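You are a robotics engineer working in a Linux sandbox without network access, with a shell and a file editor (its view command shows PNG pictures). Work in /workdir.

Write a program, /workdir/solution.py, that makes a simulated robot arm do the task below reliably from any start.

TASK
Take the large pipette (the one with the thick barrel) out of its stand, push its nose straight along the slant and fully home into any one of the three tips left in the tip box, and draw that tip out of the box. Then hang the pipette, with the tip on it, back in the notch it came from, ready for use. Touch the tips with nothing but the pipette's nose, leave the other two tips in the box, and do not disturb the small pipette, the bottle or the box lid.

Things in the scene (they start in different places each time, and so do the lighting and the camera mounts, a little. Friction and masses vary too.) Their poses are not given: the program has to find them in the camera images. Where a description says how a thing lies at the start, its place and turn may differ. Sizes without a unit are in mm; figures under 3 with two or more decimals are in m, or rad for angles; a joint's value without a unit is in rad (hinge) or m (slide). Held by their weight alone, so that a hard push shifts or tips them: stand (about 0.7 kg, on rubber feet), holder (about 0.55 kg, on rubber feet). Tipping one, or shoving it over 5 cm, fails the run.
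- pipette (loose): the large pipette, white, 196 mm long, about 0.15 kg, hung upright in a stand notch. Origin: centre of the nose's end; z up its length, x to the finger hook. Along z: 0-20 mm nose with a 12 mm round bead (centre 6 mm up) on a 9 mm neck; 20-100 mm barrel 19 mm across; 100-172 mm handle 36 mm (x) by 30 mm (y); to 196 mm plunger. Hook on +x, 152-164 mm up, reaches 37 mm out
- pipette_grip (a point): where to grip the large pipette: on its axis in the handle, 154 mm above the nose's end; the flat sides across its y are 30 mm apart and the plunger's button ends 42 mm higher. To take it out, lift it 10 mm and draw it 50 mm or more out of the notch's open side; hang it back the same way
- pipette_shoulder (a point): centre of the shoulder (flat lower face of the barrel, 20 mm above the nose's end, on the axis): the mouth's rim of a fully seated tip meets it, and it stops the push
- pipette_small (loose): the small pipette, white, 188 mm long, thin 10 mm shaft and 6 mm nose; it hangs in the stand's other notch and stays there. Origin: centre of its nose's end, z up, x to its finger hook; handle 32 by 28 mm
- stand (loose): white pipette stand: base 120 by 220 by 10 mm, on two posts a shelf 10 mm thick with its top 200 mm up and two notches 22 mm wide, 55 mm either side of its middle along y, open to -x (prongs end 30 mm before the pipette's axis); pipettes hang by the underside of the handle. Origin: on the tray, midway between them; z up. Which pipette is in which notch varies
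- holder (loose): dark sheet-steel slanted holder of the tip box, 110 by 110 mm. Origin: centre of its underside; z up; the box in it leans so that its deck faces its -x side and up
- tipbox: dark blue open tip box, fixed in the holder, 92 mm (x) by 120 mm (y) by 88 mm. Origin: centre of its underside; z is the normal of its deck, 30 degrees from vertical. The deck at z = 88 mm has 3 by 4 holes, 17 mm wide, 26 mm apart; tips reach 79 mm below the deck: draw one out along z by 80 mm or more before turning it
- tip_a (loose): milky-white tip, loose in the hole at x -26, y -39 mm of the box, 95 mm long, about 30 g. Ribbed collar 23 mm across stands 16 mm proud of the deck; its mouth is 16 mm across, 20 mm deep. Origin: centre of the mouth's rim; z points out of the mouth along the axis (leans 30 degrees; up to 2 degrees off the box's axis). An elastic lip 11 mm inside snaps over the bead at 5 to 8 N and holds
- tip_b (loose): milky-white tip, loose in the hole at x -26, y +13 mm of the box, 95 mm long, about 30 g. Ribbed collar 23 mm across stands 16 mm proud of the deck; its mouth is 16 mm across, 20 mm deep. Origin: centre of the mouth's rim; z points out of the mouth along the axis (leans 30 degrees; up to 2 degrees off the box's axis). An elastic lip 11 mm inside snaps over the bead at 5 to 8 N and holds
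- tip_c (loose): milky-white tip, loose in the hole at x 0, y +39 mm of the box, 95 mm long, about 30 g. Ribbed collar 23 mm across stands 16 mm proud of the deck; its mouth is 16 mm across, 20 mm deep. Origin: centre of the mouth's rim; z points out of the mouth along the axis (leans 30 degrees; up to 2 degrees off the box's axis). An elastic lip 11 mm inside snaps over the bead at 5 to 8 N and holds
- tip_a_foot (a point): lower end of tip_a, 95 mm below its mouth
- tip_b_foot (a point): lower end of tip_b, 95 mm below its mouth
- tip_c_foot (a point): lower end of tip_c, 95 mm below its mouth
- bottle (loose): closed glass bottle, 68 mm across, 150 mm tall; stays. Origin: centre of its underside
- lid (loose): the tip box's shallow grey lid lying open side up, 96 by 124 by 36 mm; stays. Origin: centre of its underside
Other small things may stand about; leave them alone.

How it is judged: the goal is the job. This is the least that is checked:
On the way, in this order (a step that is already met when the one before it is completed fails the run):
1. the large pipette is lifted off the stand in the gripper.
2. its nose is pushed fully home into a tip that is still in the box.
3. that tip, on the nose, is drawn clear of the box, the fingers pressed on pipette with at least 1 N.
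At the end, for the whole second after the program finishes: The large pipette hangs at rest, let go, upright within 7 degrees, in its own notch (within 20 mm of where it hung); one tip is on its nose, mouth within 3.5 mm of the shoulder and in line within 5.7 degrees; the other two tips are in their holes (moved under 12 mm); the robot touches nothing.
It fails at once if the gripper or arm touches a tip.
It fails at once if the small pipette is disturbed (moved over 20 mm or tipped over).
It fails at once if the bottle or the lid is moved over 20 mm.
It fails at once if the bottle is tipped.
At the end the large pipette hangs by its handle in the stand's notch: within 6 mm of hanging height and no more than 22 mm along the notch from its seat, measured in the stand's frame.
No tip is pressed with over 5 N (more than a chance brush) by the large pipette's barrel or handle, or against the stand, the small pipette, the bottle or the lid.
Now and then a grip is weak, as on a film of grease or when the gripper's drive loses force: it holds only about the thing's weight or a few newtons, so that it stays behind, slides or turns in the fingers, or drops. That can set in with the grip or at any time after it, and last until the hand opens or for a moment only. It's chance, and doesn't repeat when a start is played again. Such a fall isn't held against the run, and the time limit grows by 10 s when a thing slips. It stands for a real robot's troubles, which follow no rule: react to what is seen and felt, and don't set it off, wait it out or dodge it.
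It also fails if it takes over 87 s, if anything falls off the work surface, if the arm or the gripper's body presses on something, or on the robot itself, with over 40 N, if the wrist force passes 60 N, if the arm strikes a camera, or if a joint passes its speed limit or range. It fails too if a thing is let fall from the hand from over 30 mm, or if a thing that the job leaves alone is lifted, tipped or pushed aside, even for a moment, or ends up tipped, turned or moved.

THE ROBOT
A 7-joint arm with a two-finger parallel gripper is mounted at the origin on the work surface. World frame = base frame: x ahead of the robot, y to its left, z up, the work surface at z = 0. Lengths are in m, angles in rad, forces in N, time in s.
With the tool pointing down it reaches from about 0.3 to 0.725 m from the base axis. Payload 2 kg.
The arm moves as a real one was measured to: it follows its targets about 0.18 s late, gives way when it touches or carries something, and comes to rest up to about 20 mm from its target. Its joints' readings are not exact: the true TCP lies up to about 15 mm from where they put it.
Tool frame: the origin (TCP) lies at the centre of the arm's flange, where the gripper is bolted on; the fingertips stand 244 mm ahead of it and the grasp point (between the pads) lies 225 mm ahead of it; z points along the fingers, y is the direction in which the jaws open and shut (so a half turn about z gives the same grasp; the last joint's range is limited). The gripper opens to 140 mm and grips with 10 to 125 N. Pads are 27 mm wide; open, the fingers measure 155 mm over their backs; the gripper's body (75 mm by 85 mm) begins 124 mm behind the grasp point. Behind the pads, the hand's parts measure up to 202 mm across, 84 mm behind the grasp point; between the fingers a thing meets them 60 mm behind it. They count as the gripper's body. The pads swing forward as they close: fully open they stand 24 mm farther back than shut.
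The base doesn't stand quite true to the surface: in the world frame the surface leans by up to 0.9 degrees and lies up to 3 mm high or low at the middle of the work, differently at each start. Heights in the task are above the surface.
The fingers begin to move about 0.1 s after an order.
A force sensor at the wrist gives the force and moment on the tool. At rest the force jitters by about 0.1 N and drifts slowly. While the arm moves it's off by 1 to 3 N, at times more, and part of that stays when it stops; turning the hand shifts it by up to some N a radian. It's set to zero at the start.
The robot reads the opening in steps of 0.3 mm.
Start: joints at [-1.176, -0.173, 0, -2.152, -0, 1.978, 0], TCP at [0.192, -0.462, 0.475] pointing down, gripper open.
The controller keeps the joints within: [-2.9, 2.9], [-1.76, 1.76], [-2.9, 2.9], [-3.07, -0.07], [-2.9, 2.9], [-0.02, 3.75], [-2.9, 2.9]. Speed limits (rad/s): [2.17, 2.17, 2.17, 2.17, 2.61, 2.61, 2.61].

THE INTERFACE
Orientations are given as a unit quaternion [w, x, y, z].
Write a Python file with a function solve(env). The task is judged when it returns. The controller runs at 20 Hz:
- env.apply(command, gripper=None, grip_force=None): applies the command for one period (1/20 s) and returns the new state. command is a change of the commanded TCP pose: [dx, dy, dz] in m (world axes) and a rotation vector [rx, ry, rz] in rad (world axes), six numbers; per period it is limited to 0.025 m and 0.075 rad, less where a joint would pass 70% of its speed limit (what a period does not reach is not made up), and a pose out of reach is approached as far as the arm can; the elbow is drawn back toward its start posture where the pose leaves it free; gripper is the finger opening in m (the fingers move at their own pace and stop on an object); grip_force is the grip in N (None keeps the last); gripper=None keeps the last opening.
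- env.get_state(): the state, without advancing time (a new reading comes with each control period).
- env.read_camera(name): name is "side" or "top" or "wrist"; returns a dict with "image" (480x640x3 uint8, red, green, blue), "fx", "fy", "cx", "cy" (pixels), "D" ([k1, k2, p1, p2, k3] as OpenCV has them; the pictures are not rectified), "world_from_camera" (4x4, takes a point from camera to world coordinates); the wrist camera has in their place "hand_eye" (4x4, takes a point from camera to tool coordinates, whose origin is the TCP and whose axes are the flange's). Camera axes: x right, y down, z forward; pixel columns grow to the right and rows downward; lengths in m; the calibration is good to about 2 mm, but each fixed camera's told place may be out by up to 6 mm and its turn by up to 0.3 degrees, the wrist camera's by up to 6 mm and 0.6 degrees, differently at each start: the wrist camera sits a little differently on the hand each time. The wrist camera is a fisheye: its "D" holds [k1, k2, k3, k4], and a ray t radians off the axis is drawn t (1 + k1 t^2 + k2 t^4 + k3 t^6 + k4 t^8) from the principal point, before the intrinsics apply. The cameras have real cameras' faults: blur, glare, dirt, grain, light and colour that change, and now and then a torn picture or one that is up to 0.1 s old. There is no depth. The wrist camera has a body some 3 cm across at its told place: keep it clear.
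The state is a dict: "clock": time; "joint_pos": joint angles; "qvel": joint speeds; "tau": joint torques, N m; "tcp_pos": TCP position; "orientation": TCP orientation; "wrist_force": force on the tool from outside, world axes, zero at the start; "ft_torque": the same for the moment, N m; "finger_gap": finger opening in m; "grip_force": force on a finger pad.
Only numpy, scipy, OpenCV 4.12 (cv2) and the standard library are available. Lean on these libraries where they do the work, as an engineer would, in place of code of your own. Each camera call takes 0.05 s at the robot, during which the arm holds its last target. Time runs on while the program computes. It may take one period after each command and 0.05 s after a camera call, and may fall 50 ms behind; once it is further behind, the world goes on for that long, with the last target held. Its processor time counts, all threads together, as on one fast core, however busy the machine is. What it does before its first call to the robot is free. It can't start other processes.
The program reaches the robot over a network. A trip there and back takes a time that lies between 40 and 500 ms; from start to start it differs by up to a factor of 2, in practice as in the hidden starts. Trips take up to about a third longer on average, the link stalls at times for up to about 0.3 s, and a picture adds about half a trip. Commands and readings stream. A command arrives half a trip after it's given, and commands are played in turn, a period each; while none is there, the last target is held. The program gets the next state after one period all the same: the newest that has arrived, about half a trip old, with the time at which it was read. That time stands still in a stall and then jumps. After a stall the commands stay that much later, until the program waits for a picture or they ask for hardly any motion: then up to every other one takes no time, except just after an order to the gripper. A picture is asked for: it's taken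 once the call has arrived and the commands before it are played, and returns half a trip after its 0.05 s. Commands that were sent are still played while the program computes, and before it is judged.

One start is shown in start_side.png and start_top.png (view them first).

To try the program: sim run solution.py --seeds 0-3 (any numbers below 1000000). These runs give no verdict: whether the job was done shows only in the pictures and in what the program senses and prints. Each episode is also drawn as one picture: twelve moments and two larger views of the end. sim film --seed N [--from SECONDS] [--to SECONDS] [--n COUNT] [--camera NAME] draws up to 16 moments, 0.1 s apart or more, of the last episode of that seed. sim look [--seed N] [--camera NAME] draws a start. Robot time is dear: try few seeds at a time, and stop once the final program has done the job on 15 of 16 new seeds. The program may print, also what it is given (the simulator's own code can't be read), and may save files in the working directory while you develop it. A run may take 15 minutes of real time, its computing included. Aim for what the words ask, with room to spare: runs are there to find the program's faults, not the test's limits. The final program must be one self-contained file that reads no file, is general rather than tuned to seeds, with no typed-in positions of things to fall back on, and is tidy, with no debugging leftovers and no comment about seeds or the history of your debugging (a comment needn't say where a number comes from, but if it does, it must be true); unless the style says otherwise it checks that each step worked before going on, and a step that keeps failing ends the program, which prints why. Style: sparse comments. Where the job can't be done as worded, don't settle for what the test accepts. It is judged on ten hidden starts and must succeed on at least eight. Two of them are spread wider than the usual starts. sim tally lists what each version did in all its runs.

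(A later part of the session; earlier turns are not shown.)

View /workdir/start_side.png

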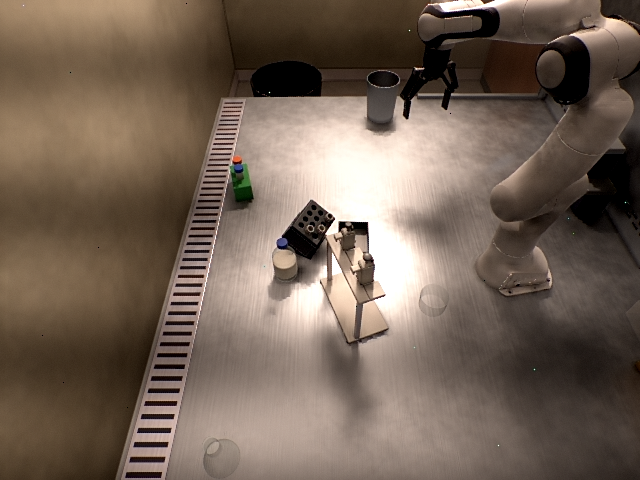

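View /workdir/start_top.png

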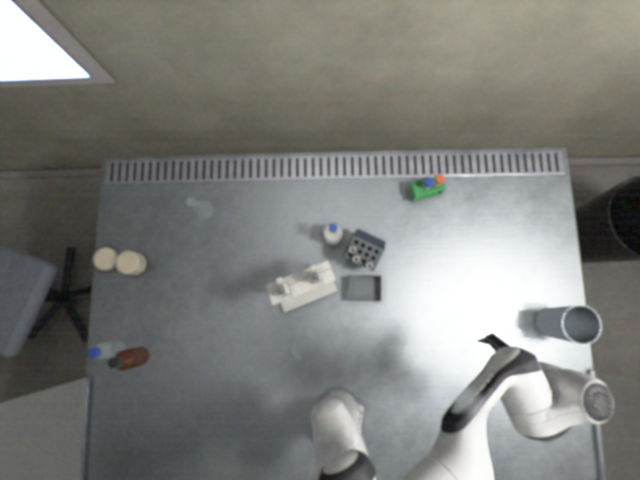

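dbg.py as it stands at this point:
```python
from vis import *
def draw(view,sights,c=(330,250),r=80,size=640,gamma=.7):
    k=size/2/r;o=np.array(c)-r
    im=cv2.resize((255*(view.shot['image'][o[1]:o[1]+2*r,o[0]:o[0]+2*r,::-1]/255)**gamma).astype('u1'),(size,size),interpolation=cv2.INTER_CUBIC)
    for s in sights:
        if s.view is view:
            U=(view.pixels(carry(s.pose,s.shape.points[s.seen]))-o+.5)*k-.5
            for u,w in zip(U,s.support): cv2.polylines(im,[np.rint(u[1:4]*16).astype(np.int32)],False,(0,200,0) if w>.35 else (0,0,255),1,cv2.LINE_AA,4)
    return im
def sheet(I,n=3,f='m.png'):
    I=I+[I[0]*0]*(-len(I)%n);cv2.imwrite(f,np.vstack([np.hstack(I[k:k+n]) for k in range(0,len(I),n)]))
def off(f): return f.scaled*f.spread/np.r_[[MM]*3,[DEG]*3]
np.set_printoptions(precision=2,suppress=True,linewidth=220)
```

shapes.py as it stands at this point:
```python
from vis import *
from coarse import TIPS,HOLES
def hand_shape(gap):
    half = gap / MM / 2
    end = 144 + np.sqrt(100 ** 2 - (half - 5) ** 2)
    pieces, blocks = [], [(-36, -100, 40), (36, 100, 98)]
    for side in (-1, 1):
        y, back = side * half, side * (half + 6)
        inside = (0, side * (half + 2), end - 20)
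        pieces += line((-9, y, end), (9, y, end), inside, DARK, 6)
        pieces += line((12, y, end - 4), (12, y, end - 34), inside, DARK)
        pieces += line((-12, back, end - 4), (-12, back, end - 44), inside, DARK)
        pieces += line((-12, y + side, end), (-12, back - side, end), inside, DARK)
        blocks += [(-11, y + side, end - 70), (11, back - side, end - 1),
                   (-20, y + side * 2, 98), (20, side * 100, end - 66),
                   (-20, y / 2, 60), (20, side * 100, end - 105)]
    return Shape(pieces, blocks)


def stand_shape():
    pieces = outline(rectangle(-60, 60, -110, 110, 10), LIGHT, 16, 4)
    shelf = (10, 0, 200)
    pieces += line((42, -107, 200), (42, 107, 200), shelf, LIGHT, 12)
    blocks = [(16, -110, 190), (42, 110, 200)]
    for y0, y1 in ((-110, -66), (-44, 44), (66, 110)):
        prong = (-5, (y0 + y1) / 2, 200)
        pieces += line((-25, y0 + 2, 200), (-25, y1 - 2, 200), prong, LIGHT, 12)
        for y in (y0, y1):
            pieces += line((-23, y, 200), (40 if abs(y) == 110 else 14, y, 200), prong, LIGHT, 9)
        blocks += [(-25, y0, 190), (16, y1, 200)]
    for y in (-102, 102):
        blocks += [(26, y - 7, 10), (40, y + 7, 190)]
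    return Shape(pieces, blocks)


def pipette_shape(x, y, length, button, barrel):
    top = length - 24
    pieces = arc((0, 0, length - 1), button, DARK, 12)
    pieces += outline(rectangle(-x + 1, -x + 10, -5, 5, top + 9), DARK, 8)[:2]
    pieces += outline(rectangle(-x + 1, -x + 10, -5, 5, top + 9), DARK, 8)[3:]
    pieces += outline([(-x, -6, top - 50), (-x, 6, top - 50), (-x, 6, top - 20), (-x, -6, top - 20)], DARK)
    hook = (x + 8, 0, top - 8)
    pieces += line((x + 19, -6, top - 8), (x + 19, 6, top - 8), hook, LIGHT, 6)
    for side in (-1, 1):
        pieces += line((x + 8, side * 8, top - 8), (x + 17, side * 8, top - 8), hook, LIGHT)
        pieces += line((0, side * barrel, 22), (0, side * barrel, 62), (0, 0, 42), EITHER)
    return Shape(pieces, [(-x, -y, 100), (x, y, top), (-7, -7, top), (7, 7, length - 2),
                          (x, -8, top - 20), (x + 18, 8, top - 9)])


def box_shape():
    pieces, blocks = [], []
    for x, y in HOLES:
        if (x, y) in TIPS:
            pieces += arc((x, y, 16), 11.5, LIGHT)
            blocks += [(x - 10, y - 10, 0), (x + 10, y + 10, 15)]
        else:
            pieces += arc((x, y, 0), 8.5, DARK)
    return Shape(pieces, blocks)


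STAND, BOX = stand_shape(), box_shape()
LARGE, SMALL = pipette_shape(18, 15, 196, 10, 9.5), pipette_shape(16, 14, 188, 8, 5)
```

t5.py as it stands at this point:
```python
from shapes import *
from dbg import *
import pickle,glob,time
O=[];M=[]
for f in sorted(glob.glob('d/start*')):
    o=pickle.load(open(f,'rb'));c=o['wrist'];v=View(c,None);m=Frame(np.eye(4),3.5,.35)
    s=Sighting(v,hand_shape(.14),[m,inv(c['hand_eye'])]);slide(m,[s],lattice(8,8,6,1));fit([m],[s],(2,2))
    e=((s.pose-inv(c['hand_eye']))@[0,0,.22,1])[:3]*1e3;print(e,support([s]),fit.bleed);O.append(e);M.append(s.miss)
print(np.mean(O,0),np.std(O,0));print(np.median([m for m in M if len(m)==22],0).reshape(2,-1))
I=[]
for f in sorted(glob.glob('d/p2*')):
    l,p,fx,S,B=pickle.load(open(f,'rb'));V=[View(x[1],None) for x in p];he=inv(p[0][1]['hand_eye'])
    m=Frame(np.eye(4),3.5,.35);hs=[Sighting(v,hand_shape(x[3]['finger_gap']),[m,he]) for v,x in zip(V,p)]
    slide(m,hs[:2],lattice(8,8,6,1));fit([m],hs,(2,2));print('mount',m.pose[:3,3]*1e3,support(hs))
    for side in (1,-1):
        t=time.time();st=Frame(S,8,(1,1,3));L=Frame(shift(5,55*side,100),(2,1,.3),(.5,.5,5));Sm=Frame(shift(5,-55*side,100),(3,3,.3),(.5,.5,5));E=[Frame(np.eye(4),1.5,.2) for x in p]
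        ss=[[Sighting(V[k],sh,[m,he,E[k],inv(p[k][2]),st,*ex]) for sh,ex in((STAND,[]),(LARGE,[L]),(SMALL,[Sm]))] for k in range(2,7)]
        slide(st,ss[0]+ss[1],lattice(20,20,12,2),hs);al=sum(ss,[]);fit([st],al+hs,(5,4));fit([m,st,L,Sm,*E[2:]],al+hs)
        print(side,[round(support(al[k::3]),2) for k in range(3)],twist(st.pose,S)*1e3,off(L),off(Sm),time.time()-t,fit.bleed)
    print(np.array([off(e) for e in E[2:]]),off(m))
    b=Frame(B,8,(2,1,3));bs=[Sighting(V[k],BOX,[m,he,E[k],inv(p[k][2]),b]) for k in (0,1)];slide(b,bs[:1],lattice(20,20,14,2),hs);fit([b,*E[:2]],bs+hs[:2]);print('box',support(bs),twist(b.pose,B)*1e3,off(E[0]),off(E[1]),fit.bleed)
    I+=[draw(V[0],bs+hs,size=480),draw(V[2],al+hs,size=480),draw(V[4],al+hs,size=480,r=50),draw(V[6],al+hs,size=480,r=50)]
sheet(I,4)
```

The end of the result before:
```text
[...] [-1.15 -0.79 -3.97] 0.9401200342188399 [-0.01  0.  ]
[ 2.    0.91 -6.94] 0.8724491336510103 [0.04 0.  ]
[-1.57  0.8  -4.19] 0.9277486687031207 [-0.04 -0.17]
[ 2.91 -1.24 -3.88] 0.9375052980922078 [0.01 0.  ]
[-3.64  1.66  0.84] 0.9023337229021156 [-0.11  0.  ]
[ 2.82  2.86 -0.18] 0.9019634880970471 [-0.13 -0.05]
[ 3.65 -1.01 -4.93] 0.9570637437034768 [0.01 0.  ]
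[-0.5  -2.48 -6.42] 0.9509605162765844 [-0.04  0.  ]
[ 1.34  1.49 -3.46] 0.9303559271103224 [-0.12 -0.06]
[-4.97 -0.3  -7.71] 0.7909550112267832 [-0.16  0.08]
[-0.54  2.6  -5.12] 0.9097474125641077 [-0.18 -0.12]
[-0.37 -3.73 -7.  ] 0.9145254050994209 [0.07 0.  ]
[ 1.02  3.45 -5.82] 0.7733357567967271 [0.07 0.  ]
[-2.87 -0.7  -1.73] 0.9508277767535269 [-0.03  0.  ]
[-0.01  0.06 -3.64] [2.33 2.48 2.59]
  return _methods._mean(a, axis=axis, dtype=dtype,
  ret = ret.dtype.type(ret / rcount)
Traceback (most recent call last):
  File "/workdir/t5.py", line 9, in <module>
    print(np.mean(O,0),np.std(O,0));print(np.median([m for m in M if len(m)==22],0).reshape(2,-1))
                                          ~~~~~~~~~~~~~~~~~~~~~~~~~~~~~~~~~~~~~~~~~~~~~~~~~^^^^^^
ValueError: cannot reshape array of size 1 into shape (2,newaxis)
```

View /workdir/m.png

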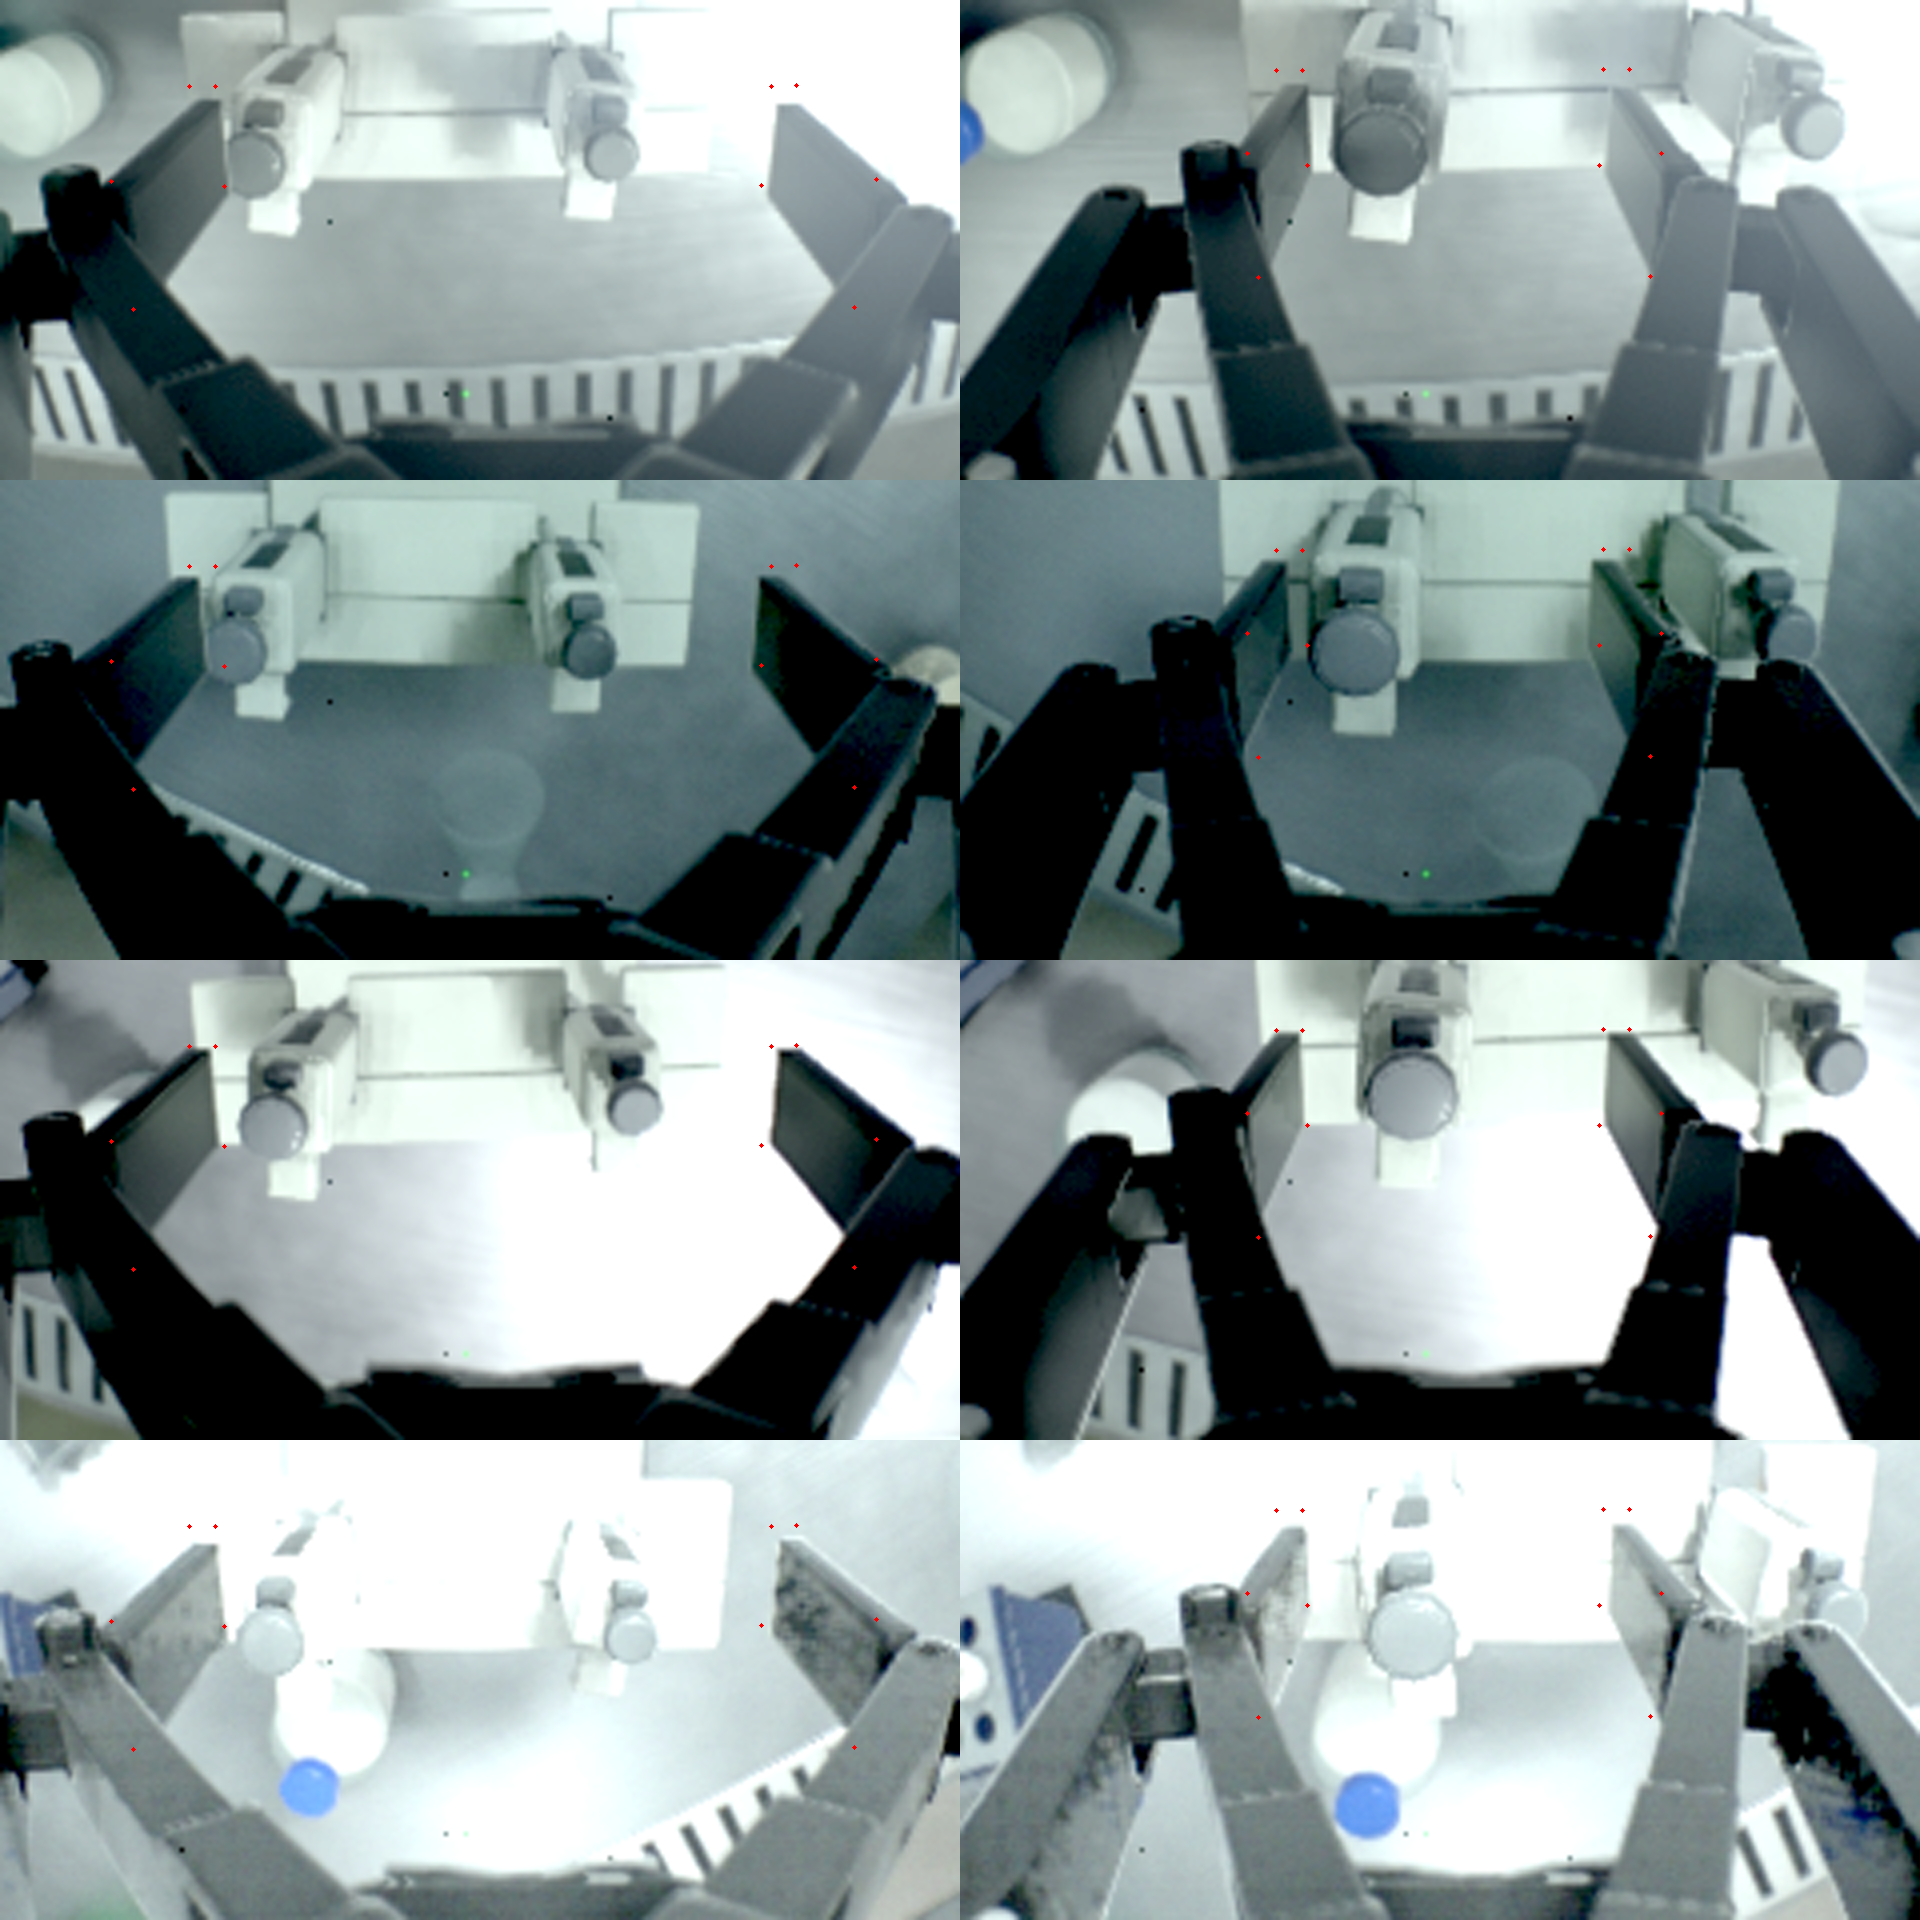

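```bash
cd /workdir; export OPENBLAS_NUM_THREADS=1; sed -i 's/y, back = side \* half, side \* (half + 6)/y, back = side * (half + 1), side * (half + 7)/' shapes.py
sed -i 's/print(e,support(\[s\]),fit.bleed);//; s/if len(m)==22\],0).reshape(2,-1)/if len(m)==len(M[0])],0)/' t5.py
sed -i "s/^    for side in (1,-1):/    for h in (hs[:5],hs[5:],hs): fit([m],h,(2,2));print((m.pose@he-he)@[0,0,230,1e3])\n    for side in (1,-1):/" t5.py; python3 t5.py
```

View /workdir/m.png

```text
[ 0.    0.26 -0.79] [2.37 2.54 2.66]
[ 0.04  0.04  0.02 -0.44  0.13  0.04 -0.05 -0.17 -0.02  0.01  0.09  0.02 -0.65  0.04  0.05 -0.05 -0.14 -0.28]
mount [1.34 3.59 1.04] 0.8159384922372934
[1.43 3.25 1.27 0.  ]
[1.51 3.2  2.28 0.  ]
[1.48 3.44 1.06 0.  ]
1 [np.float64(0.65), np.float64(0.35), np.float64(0.39)] [  0.74 -20.69   3.92 -11.   -32.3   13.45] [ 1.2  -0.15 -0.07  0.26 -0.13 -3.84] [-0.76 -0.58  0.08 -0.62  0.69  1.63] 0.21591496467590332 [-0.11 -0.05]
-1 [np.float64(0.65), np.float64(0.55), np.float64(0.46)] [  0.63 -20.8    3.93 -11.3  -31.79  13.81] [ 1.02  0.58 -0.01  0.19 -0.06 -3.02] [-2.66 -1.47 -0.09 -0.1   0.67 -4.63] 0.20615196228027344 [-0.21 -0.17]
[[-1.02 -0.8   0.9   0.21 -0.03 -0.14]
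 [ 0.07 -0.29 -0.7  -0.03  0.02 -0.02]
 [ 0.54 -0.54 -0.52 -0.16  0.05  0.11]
 [ 0.84  1.58 -0.29 -0.   -0.03  0.08]
 [-0.81  0.13  0.09 -0.01  0.04 -0.02]] [ 0.28 -0.48 -0.13 -0.15  0.12  0.54]
box 0.8747265533272867 [-14.01  -4.8    5.47   3.15 -17.37 -20.48] [ 0.17  0.68 -0.65 -0.07  0.04 -0.03] [-0.22 -0.79  0.66  0.1  -0.03  0.02] [0.06 0.  ]
mount [-3.9   2.86 -0.41] 0.709410662219288
[-3.97  2.22 -0.34  0.  ]
[-3.95  1.66  1.38  0.  ]
[-3.94  2.09 -0.3   0.  ]
1 [np.float64(0.69), np.float64(0.42), np.float64(0.38)] [ 15.43 -18.37  -2.1   -5.68 -23.67 -24.57] [ 2.3  -0.1  -0.12  0.09 -0.42  1.95] [-1.45 -1.99  0.07 -0.88  0.57  4.42] 0.21792340278625488 [0.14 0.  ]
-1 [np.float64(0.71), np.float64(0.43), np.float64(0.47)] [ 15.65 -18.5   -2.02  -3.09 -28.68 -25.73] [ 0.98 -0.3   0.03 -0.12  0.36  1.49] [ 0.66 -0.09 -0.   -0.02  0.3  -0.01] 0.20875239372253418 [-0.12  0.  ]
[[-3.23 -0.75  0.5   0.26  0.29 -0.1 ]
 [ 1.11  0.91 -0.82 -0.08 -0.11  0.05]
 [ 0.81  0.29 -1.94 -0.1   0.06  0.13]
 [ 0.82  0.64  0.46 -0.08 -0.11  0.09]
 [ 0.17 -0.89  0.59 -0.1  -0.12 -0.11]] [ 0.94 -0.39 -1.35  0.13 -0.22  0.04]
box 0.7750516463452785 [  2.2   -9.02   9.91 -29.42   3.69  -8.32] [-0.8   0.08  0.8  -0.03 -0.03 -0.04] [ 0.94 -0.26 -0.68  0.03  0.13  0.02] [-0.23  0.  ]
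mount [ 0.52 -0.84 -2.86] 0.8766523304641977
[ 0.23 -0.92 -2.32  0.  ]
[ 0.26 -0.56 -1.68  0.  ]
[ 0.25 -0.48 -2.89  0.  ]
1 [np.float64(0.63), np.float64(0.39), np.float64(0.3)] [  7.73 -14.04  -2.4  -11.27 -38.81  27.83] [ 1.04 -0.65 -0.06  0.3   0.03 -2.93] [ 4.18 -1.51  0.02  0.13  0.29 -4.05] 0.2102353572845459 [-0.13 -0.06]
-1 [np.float64(0.63), np.float64(0.51), np.float64(0.5)] [  7.33 -14.25  -1.58 -11.46 -39.23  26.98] [ 0.29 -0.11  0.07  0.04 -0.07 -1.79] [-1.61 -1.24  0.02 -0.13  0.38 -0.93] 0.20803236961364746 [-0.28 -0.18]
[[ 0.06 -1.31  0.47  0.19  0.01  0.08]
 [-0.34  0.83  0.25 -0.09  0.01  0.05]
 [ 0.43  0.5  -2.1  -0.05  0.13  0.01]
 [ 0.11  0.68  0.46 -0.1  -0.08 -0.03]
 [-0.48 -0.73  0.68 -0.08 -0.03 -0.12]] [ 1.4  -0.35 -0.65 -0.22 -0.29  0.03]
box 0.8217318277460491 [ -0.96  -1.76   6.58  -7.75 -28.36  -7.47] [-0.51  0.22 -0.06 -0.01  0.02 -0.  ] [ 0.49 -0.22  0.01  0.02  0.06 -0.  ] [-0.03  0.  ]
mount [ 1.36  2.92 -1.  ] 0.8164265464363744
[ 1.59  2.99 -0.88  0.  ]
[ 1.63  2.97 -0.21  0.  ]
[ 1.58  3.14 -1.02  0.  ]
1 [np.float64(0.51), np.float64(0.44), np.float64(0.33)] [  2.62 -18.8    6.72 -18.6   -6.52 -17.49] [-0.07 -0.39  0.04  0.32  0.04 -8.65] [-1.26 -1.71  0.05 -0.49  0.8   6.62] 0.21292614936828613 [0.03 0.21]
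-1 [np.float64(0.51), np.float64(0.45), np.float64(0.43)] [  2.78 -18.82   7.55 -17.71  -8.66 -17.29] [-0.2   1.02  0.06 -0.01 -0.44  7.21] [-1.37  1.73  0.    0.52  0.41 -9.12] 0.20226168632507324 [0.1  0.15]
[[ 0.57 -1.8  -2.23  0.18 -0.18 -0.05]
 [ 0.53  0.86  0.24 -0.06  0.06  0.05]
 [-0.37  0.06 -0.28 -0.06  0.26  0.04]
 [ 0.73  1.25  0.87 -0.05  0.05 -0.02]
 [-0.7  -0.19  1.4  -0.11 -0.04 -0.02]] [-0.44 -0.96 -0.2  -0.22 -0.01 -0.1 ]
box 0.8673609881263246 [ -5.77  -1.47   9.52  -1.2  -11.31  21.88] [ 0.28  0.02 -0.32  0.03  0.04 -0.01] [-0.28 -0.01  0.29 -0.02 -0.03  0.01] [0.17 0.6 ]
```

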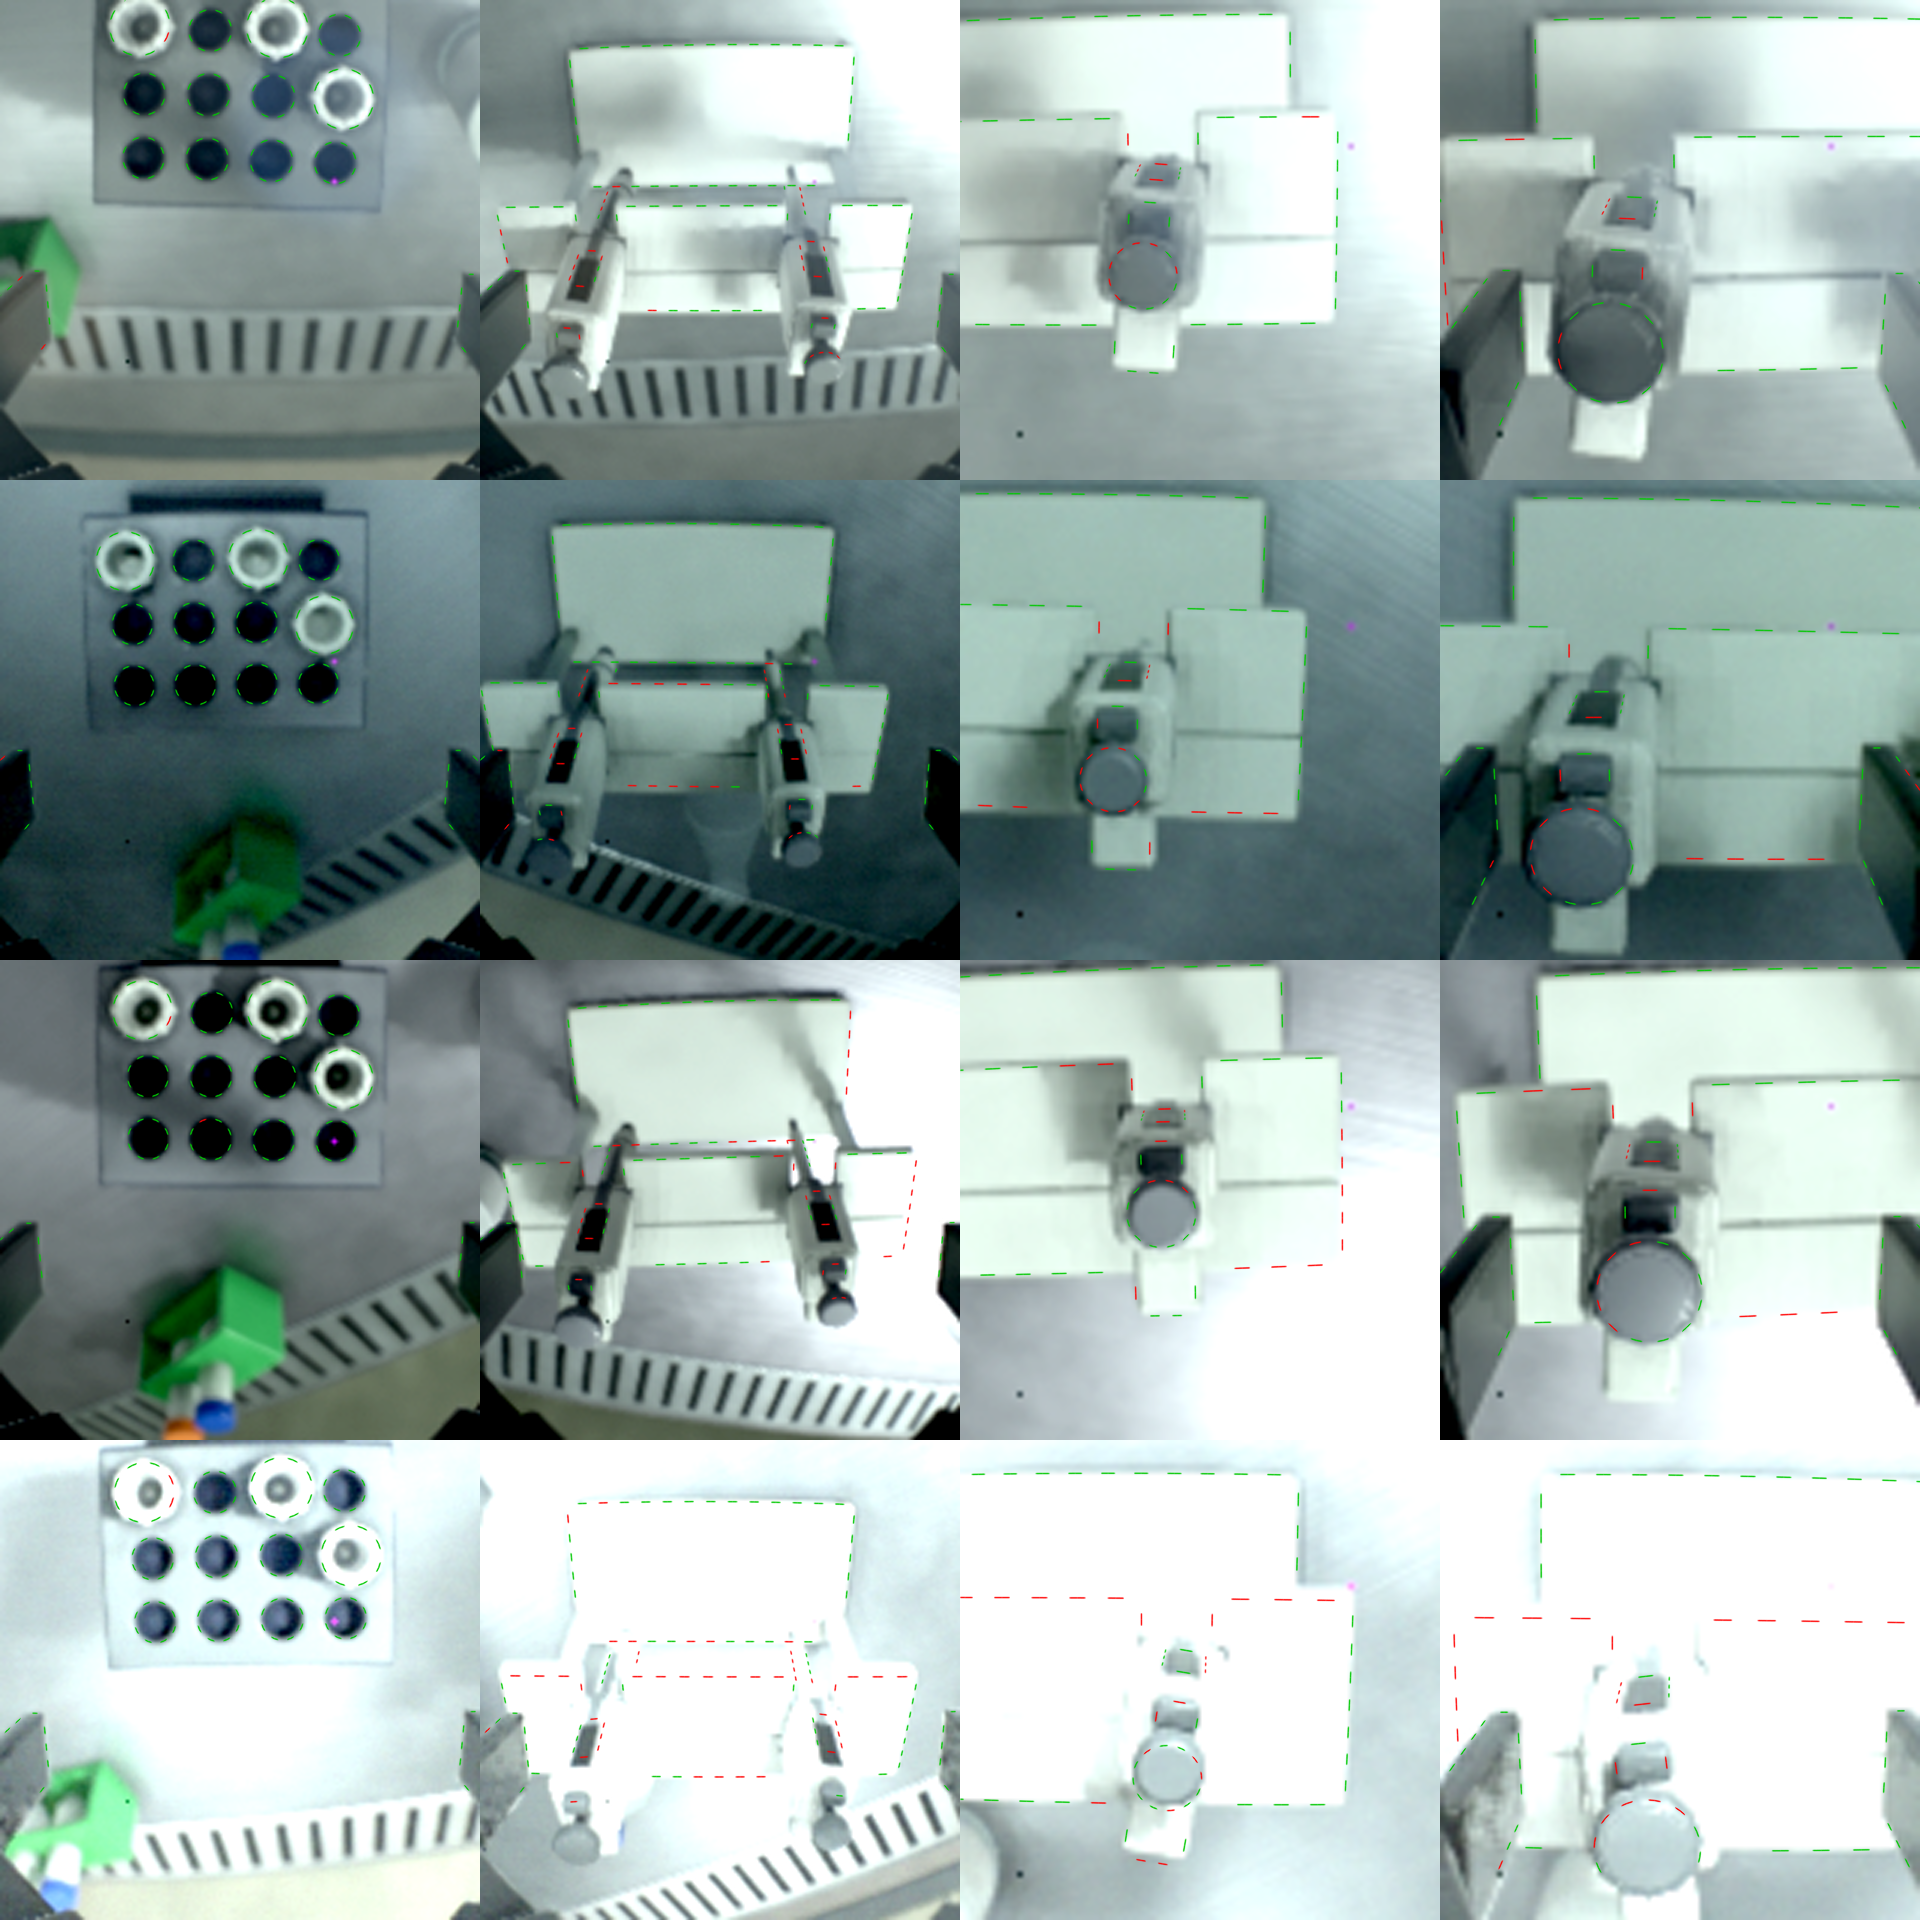

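```bash
cd /workdir; export OPENBLAS_NUM_THREADS=1; sed -i 's/(-20, y \/ 2, 60), (20, side \* 100, end - 105)\]/(-14, y * 0.7, 60), (20, side * 100, end - 105)]/; s/\[(-36, -100, 40), (36, 100, 98)\]/[(-30, -100, 40), (30, 100, 90)]/; s/(-12, back, end - 4), (-12, back, end - 44)/(-12, back, end - 4), (-12, back, end - 44)/; s/line((12, y, end - 4), (12, y, end - 34)/line((12.5, y, end - 4), (12.5, y, end - 34)/' shapes.py
cat > t6.py <<'E'
from shapes import *
from dbg import *
import pickle,glob,time
P=dict(bf=-60,bb=60,by=110,sf=-25,sb=42,sy=110,n=11)
for k,v in (('L',dict(r=10.5,rz=194,ex=-18,ey=5,ez=182,dy=5,d0=128,d1=160,dx=-18.5,hx=37,hy=8,b=9.5)),('S',dict(r=8.5,rz=186,ex=-16,ey=5,ez=174,dy=5,d0=122,d1=154,dx=-16.5,hx=35,hy=8,b=5))):
    P.update({k+a:b for a,b in v.items()})
def shapes(P):
    from types import SimpleNamespace as N
    p=N(**P)
    pieces = outline(rectangle(p.bf, p.bb, -p.by,p.by, 10), LIGHT, 16, 4)
    pieces += line((p.sb, -107, 200), (p.sb, 107, 200), (10, 0, 200), LIGHT, 12)
    for y0, y1 in ((-p.sy, -55-p.n), (p.n-55, 55-p.n), (55+p.n, p.sy)):
        prong = (-5, (y0 + y1) / 2, 200)
        pieces += line((p.sf, y0 + 2, 200), (p.sf, y1 - 2, 200), prong, LIGHT, 12)
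        for y in (y0, y1): pieces += line((-23, y, 200), (40 if abs(y) >100 else 14, y, 200), prong, LIGHT, 9)
    out=[Shape(pieces,STAND.blocks/MM)]
    for k,sh,top in(('L',LARGE,172),('S',SMALL,164)):
        p=N(**{a[1:]:b for a,b in P.items() if a[0]==k})
        pieces = arc((0, 0, p.rz), p.r, DARK, 10,-140,140)
        e=(p.ex+4,0,p.ez);hook = (26, 0, top - 8)
        pieces += line((p.ex,-4,p.ez-4),(p.ex,4,p.ez-4),e,DARK,4)
        pieces += outline([(p.dx, -p.dy, p.d0), (p.dx, p.dy, p.d0), (p.dx, p.dy, p.d1), (p.dx, -p.dy, p.d1)], DARK)
        pieces += line((p.hx, -6, top - 8), (p.hx, 6, top - 8), hook, LIGHT, 6)
        for s in (-1, 1):
            pieces += line((p.ex,s*p.ey,p.ez),(p.ex+6,s*p.ey,p.ez),e,DARK)
            pieces += line((p.hx-11, s * p.hy, top - 8), (p.hx-2, s * p.hy, top - 8), hook, LIGHT)
            pieces += line((0, s * p.b, 22), (0, s * p.b, 62), (0, 0, 42), EITHER)
        out.append(Shape(pieces,sh.blocks/MM))
    return out
EP=[];SH=shapes(P)
for f in sorted(glob.glob('d/p2*')):
    l,p,fx,S,B=pickle.load(open(f,'rb'));V=[View(x[1],None) for x in p];he=inv(p[0][1]['hand_eye'])
    m=Frame(np.eye(4),3.5,.35);hs=[Sighting(v,hand_shape(x[3]['finger_gap']),[m,he]) for v,x in zip(V,p)]
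    slide(m,hs[:2],lattice(8,8,6,1));fit([m],hs,(2,2));side=-1
    st=Frame(S,8,(2,2,3));L=Frame(shift(5,55*side,100),(1,1,.1),(.1,.1,5));Sm=Frame(shift(5,-55*side,100),(1,1,.1),(.1,.1,5));E=[Frame(np.eye(4),1.5,.2) for x in p]
    ss=[[Sighting(V[k],sh,[m,he,E[k],inv(p[k][2]),st,*ex]) for sh,ex in zip(SH,([],[L],[Sm]))] for k in range(2,7)]
    slide(st,ss[0]+ss[1],lattice(24,24,12,2),hs);al=sum(ss,[]);fit([st],al+hs,(5,4));EP.append(([m,st,L,Sm,*E[2:]],al,hs,V))
P0=dict(P)
for it in range(14):
    SH=shapes(P);dS=[shapes({**P,k:P[k]+1e-3}) for k in P];A=[];Y=[]
    for fr,al,hs,V in EP:
        for i,s in enumerate(al): s.shape=SH[i%3]
        fit(fr,al+hs,(3,) if it<6 else (2,))
        for i,s in enumerate(al):
            r=s.linearise([])[0];J=[]
            for d in dS: s.shape=d[i%3];J.append((s.linearise([])[0]-r)/1e-3)
            s.shape=SH[i%3];w=s.strength/np.sqrt(1+(s.miss/.7)**2);A.append(np.array(J).T*w[:,None]);Y.append(s.miss*w)
    A.append(np.eye(len(P))*.2);Y.append(.2*np.array([P[k]-P0[k] for k in P]))
    d=np.linalg.lstsq(np.vstack(A),-np.hstack(Y),rcond=None)[0];P={k:P[k]+x for k,x in zip(P,d)}
print({k:round(float(v),1) for k,v in P.items()});I=[]
for fr,al,hs,V in EP:
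    print(np.array([support(al[k::3]) for k in range(3)]),fit.bleed);print(np.array([off(f) for f in fr]))
    I+=[draw(V[2],al+hs,size=480,c=(288,263),r=45),draw(V[2],al+hs,size=480,c=(362,263),r=45),draw(V[4],al+hs,size=480,r=35),draw(V[6],al+hs,size=480,r=40,c=(322,260))]
sheet(I,4)
E
python3 t6.py
```

View /workdir/m.png

```text
{'bf': -60.1, 'bb': 60.0, 'by': 109.7, 'sf': -25.9, 'sb': 43.4, 'sy': 109.9, 'n': 11.3, 'Lr': 10.9, 'Lrz': 193.4, 'Lex': -15.4, 'Ley': 6.0, 'Lez': 178.5, 'Ldy': 5.1, 'Ld0': 127.9, 'Ld1': 162.6, 'Ldx': -18.6, 'Lhx': 35.9, 'Lhy': 8.6, 'Lb': 7.8, 'Sr': 8.9, 'Srz': 184.7, 'Sex': -13.6, 'Sey': 6.3, 'Sez': 169.9, 'Sdy': 5.0, 'Sd0': 124.5, 'Sd1': 158.3, 'Sdx': -17.2, 'Shx': 33.8, 'Shy': 8.3, 'Sb': 5.1}
[0.7  0.74 0.73] [0.04 0.19]
[[ 0.46 -0.68  0.55  0.03  0.07  0.54]
 [ 0.93 -2.45  4.63 -0.43 -1.97  1.  ]
 [ 0.6   0.03  0.    0.08  0.   -6.21]
 [ 0.25 -0.68  0.    0.02 -0.01 -4.93]
 [-0.01 -1.13 -0.49  0.18 -0.08 -0.11]
 [ 0.32 -0.16 -0.3  -0.02  0.01  0.05]
 [-0.21  0.07 -1.12 -0.07  0.12  0.03]
 [ 0.69  1.13  0.47 -0.07 -0.    0.05]
 [-0.6   0.18  1.23 -0.04  0.01 -0.02]]
[0.8  0.71 0.76] [0.04 0.19]
[[ 0.8   1.07 -1.73  0.25 -0.18 -0.01]
 [ 1.31 -3.62  4.81 -0.83 -1.12 -1.47]
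 [ 0.8   0.12  0.    0.05  0.03 -0.62]
 [ 0.8  -0.21  0.01  0.04  0.04  1.5 ]
 [ 0.02 -0.88 -0.87  0.25  0.01 -0.07]
 [ 0.12  0.79 -0.05 -0.08  0.    0.03]
 [ 0.64 -0.26 -1.22 -0.13  0.09  0.11]
 [-0.06  0.67  0.57 -0.08  0.01  0.07]
 [-0.38 -0.2   1.36 -0.01 -0.04 -0.1 ]]
[0.66 0.73 0.76] [0.04 0.19]
[[ 0.89  0.09 -0.66 -0.09 -0.16  0.04]
 [-0.8  -0.44  7.23 -1.22 -2.04  1.34]
 [-0.38 -0.3  -0.01  0.01 -0.02 -4.62]
 [-0.46 -0.16  0.01 -0.01 -0.03  0.9 ]
 [ 0.6  -1.52 -0.25  0.15 -0.01  0.13]
 [-0.46  0.59  0.42 -0.11  0.02  0.01]
 [ 0.48  0.43 -0.58 -0.09  0.13 -0.  ]
 [-0.11  0.9   0.38 -0.05 -0.06 -0.05]
 [-0.41 -0.4  -0.03  0.01 -0.05 -0.11]]
[0.51 0.73 0.69] [0.04 0.19]
[[-0.14 -0.52  1.62 -0.1  -0.07 -0.1 ]
 [ 4.11 -4.87 -1.08 -0.58 -1.52 -0.92]
 [ 0.07  1.02 -0.    0.    0.01  4.91]
 [ 0.54 -0.33 -0.01  0.03  0.03 -7.59]
 [-0.6  -0.6  -3.32  0.28 -0.06  0.06]
 [ 0.25  0.08  0.22 -0.13  0.11 -0.03]
 [ 0.57 -0.79  0.62 -0.12  0.19  0.03]
 [ 1.22  0.97  0.81 -0.06  0.03  0.03]
 [-0.23  0.51  1.31 -0.03 -0.09 -0.01]]
```

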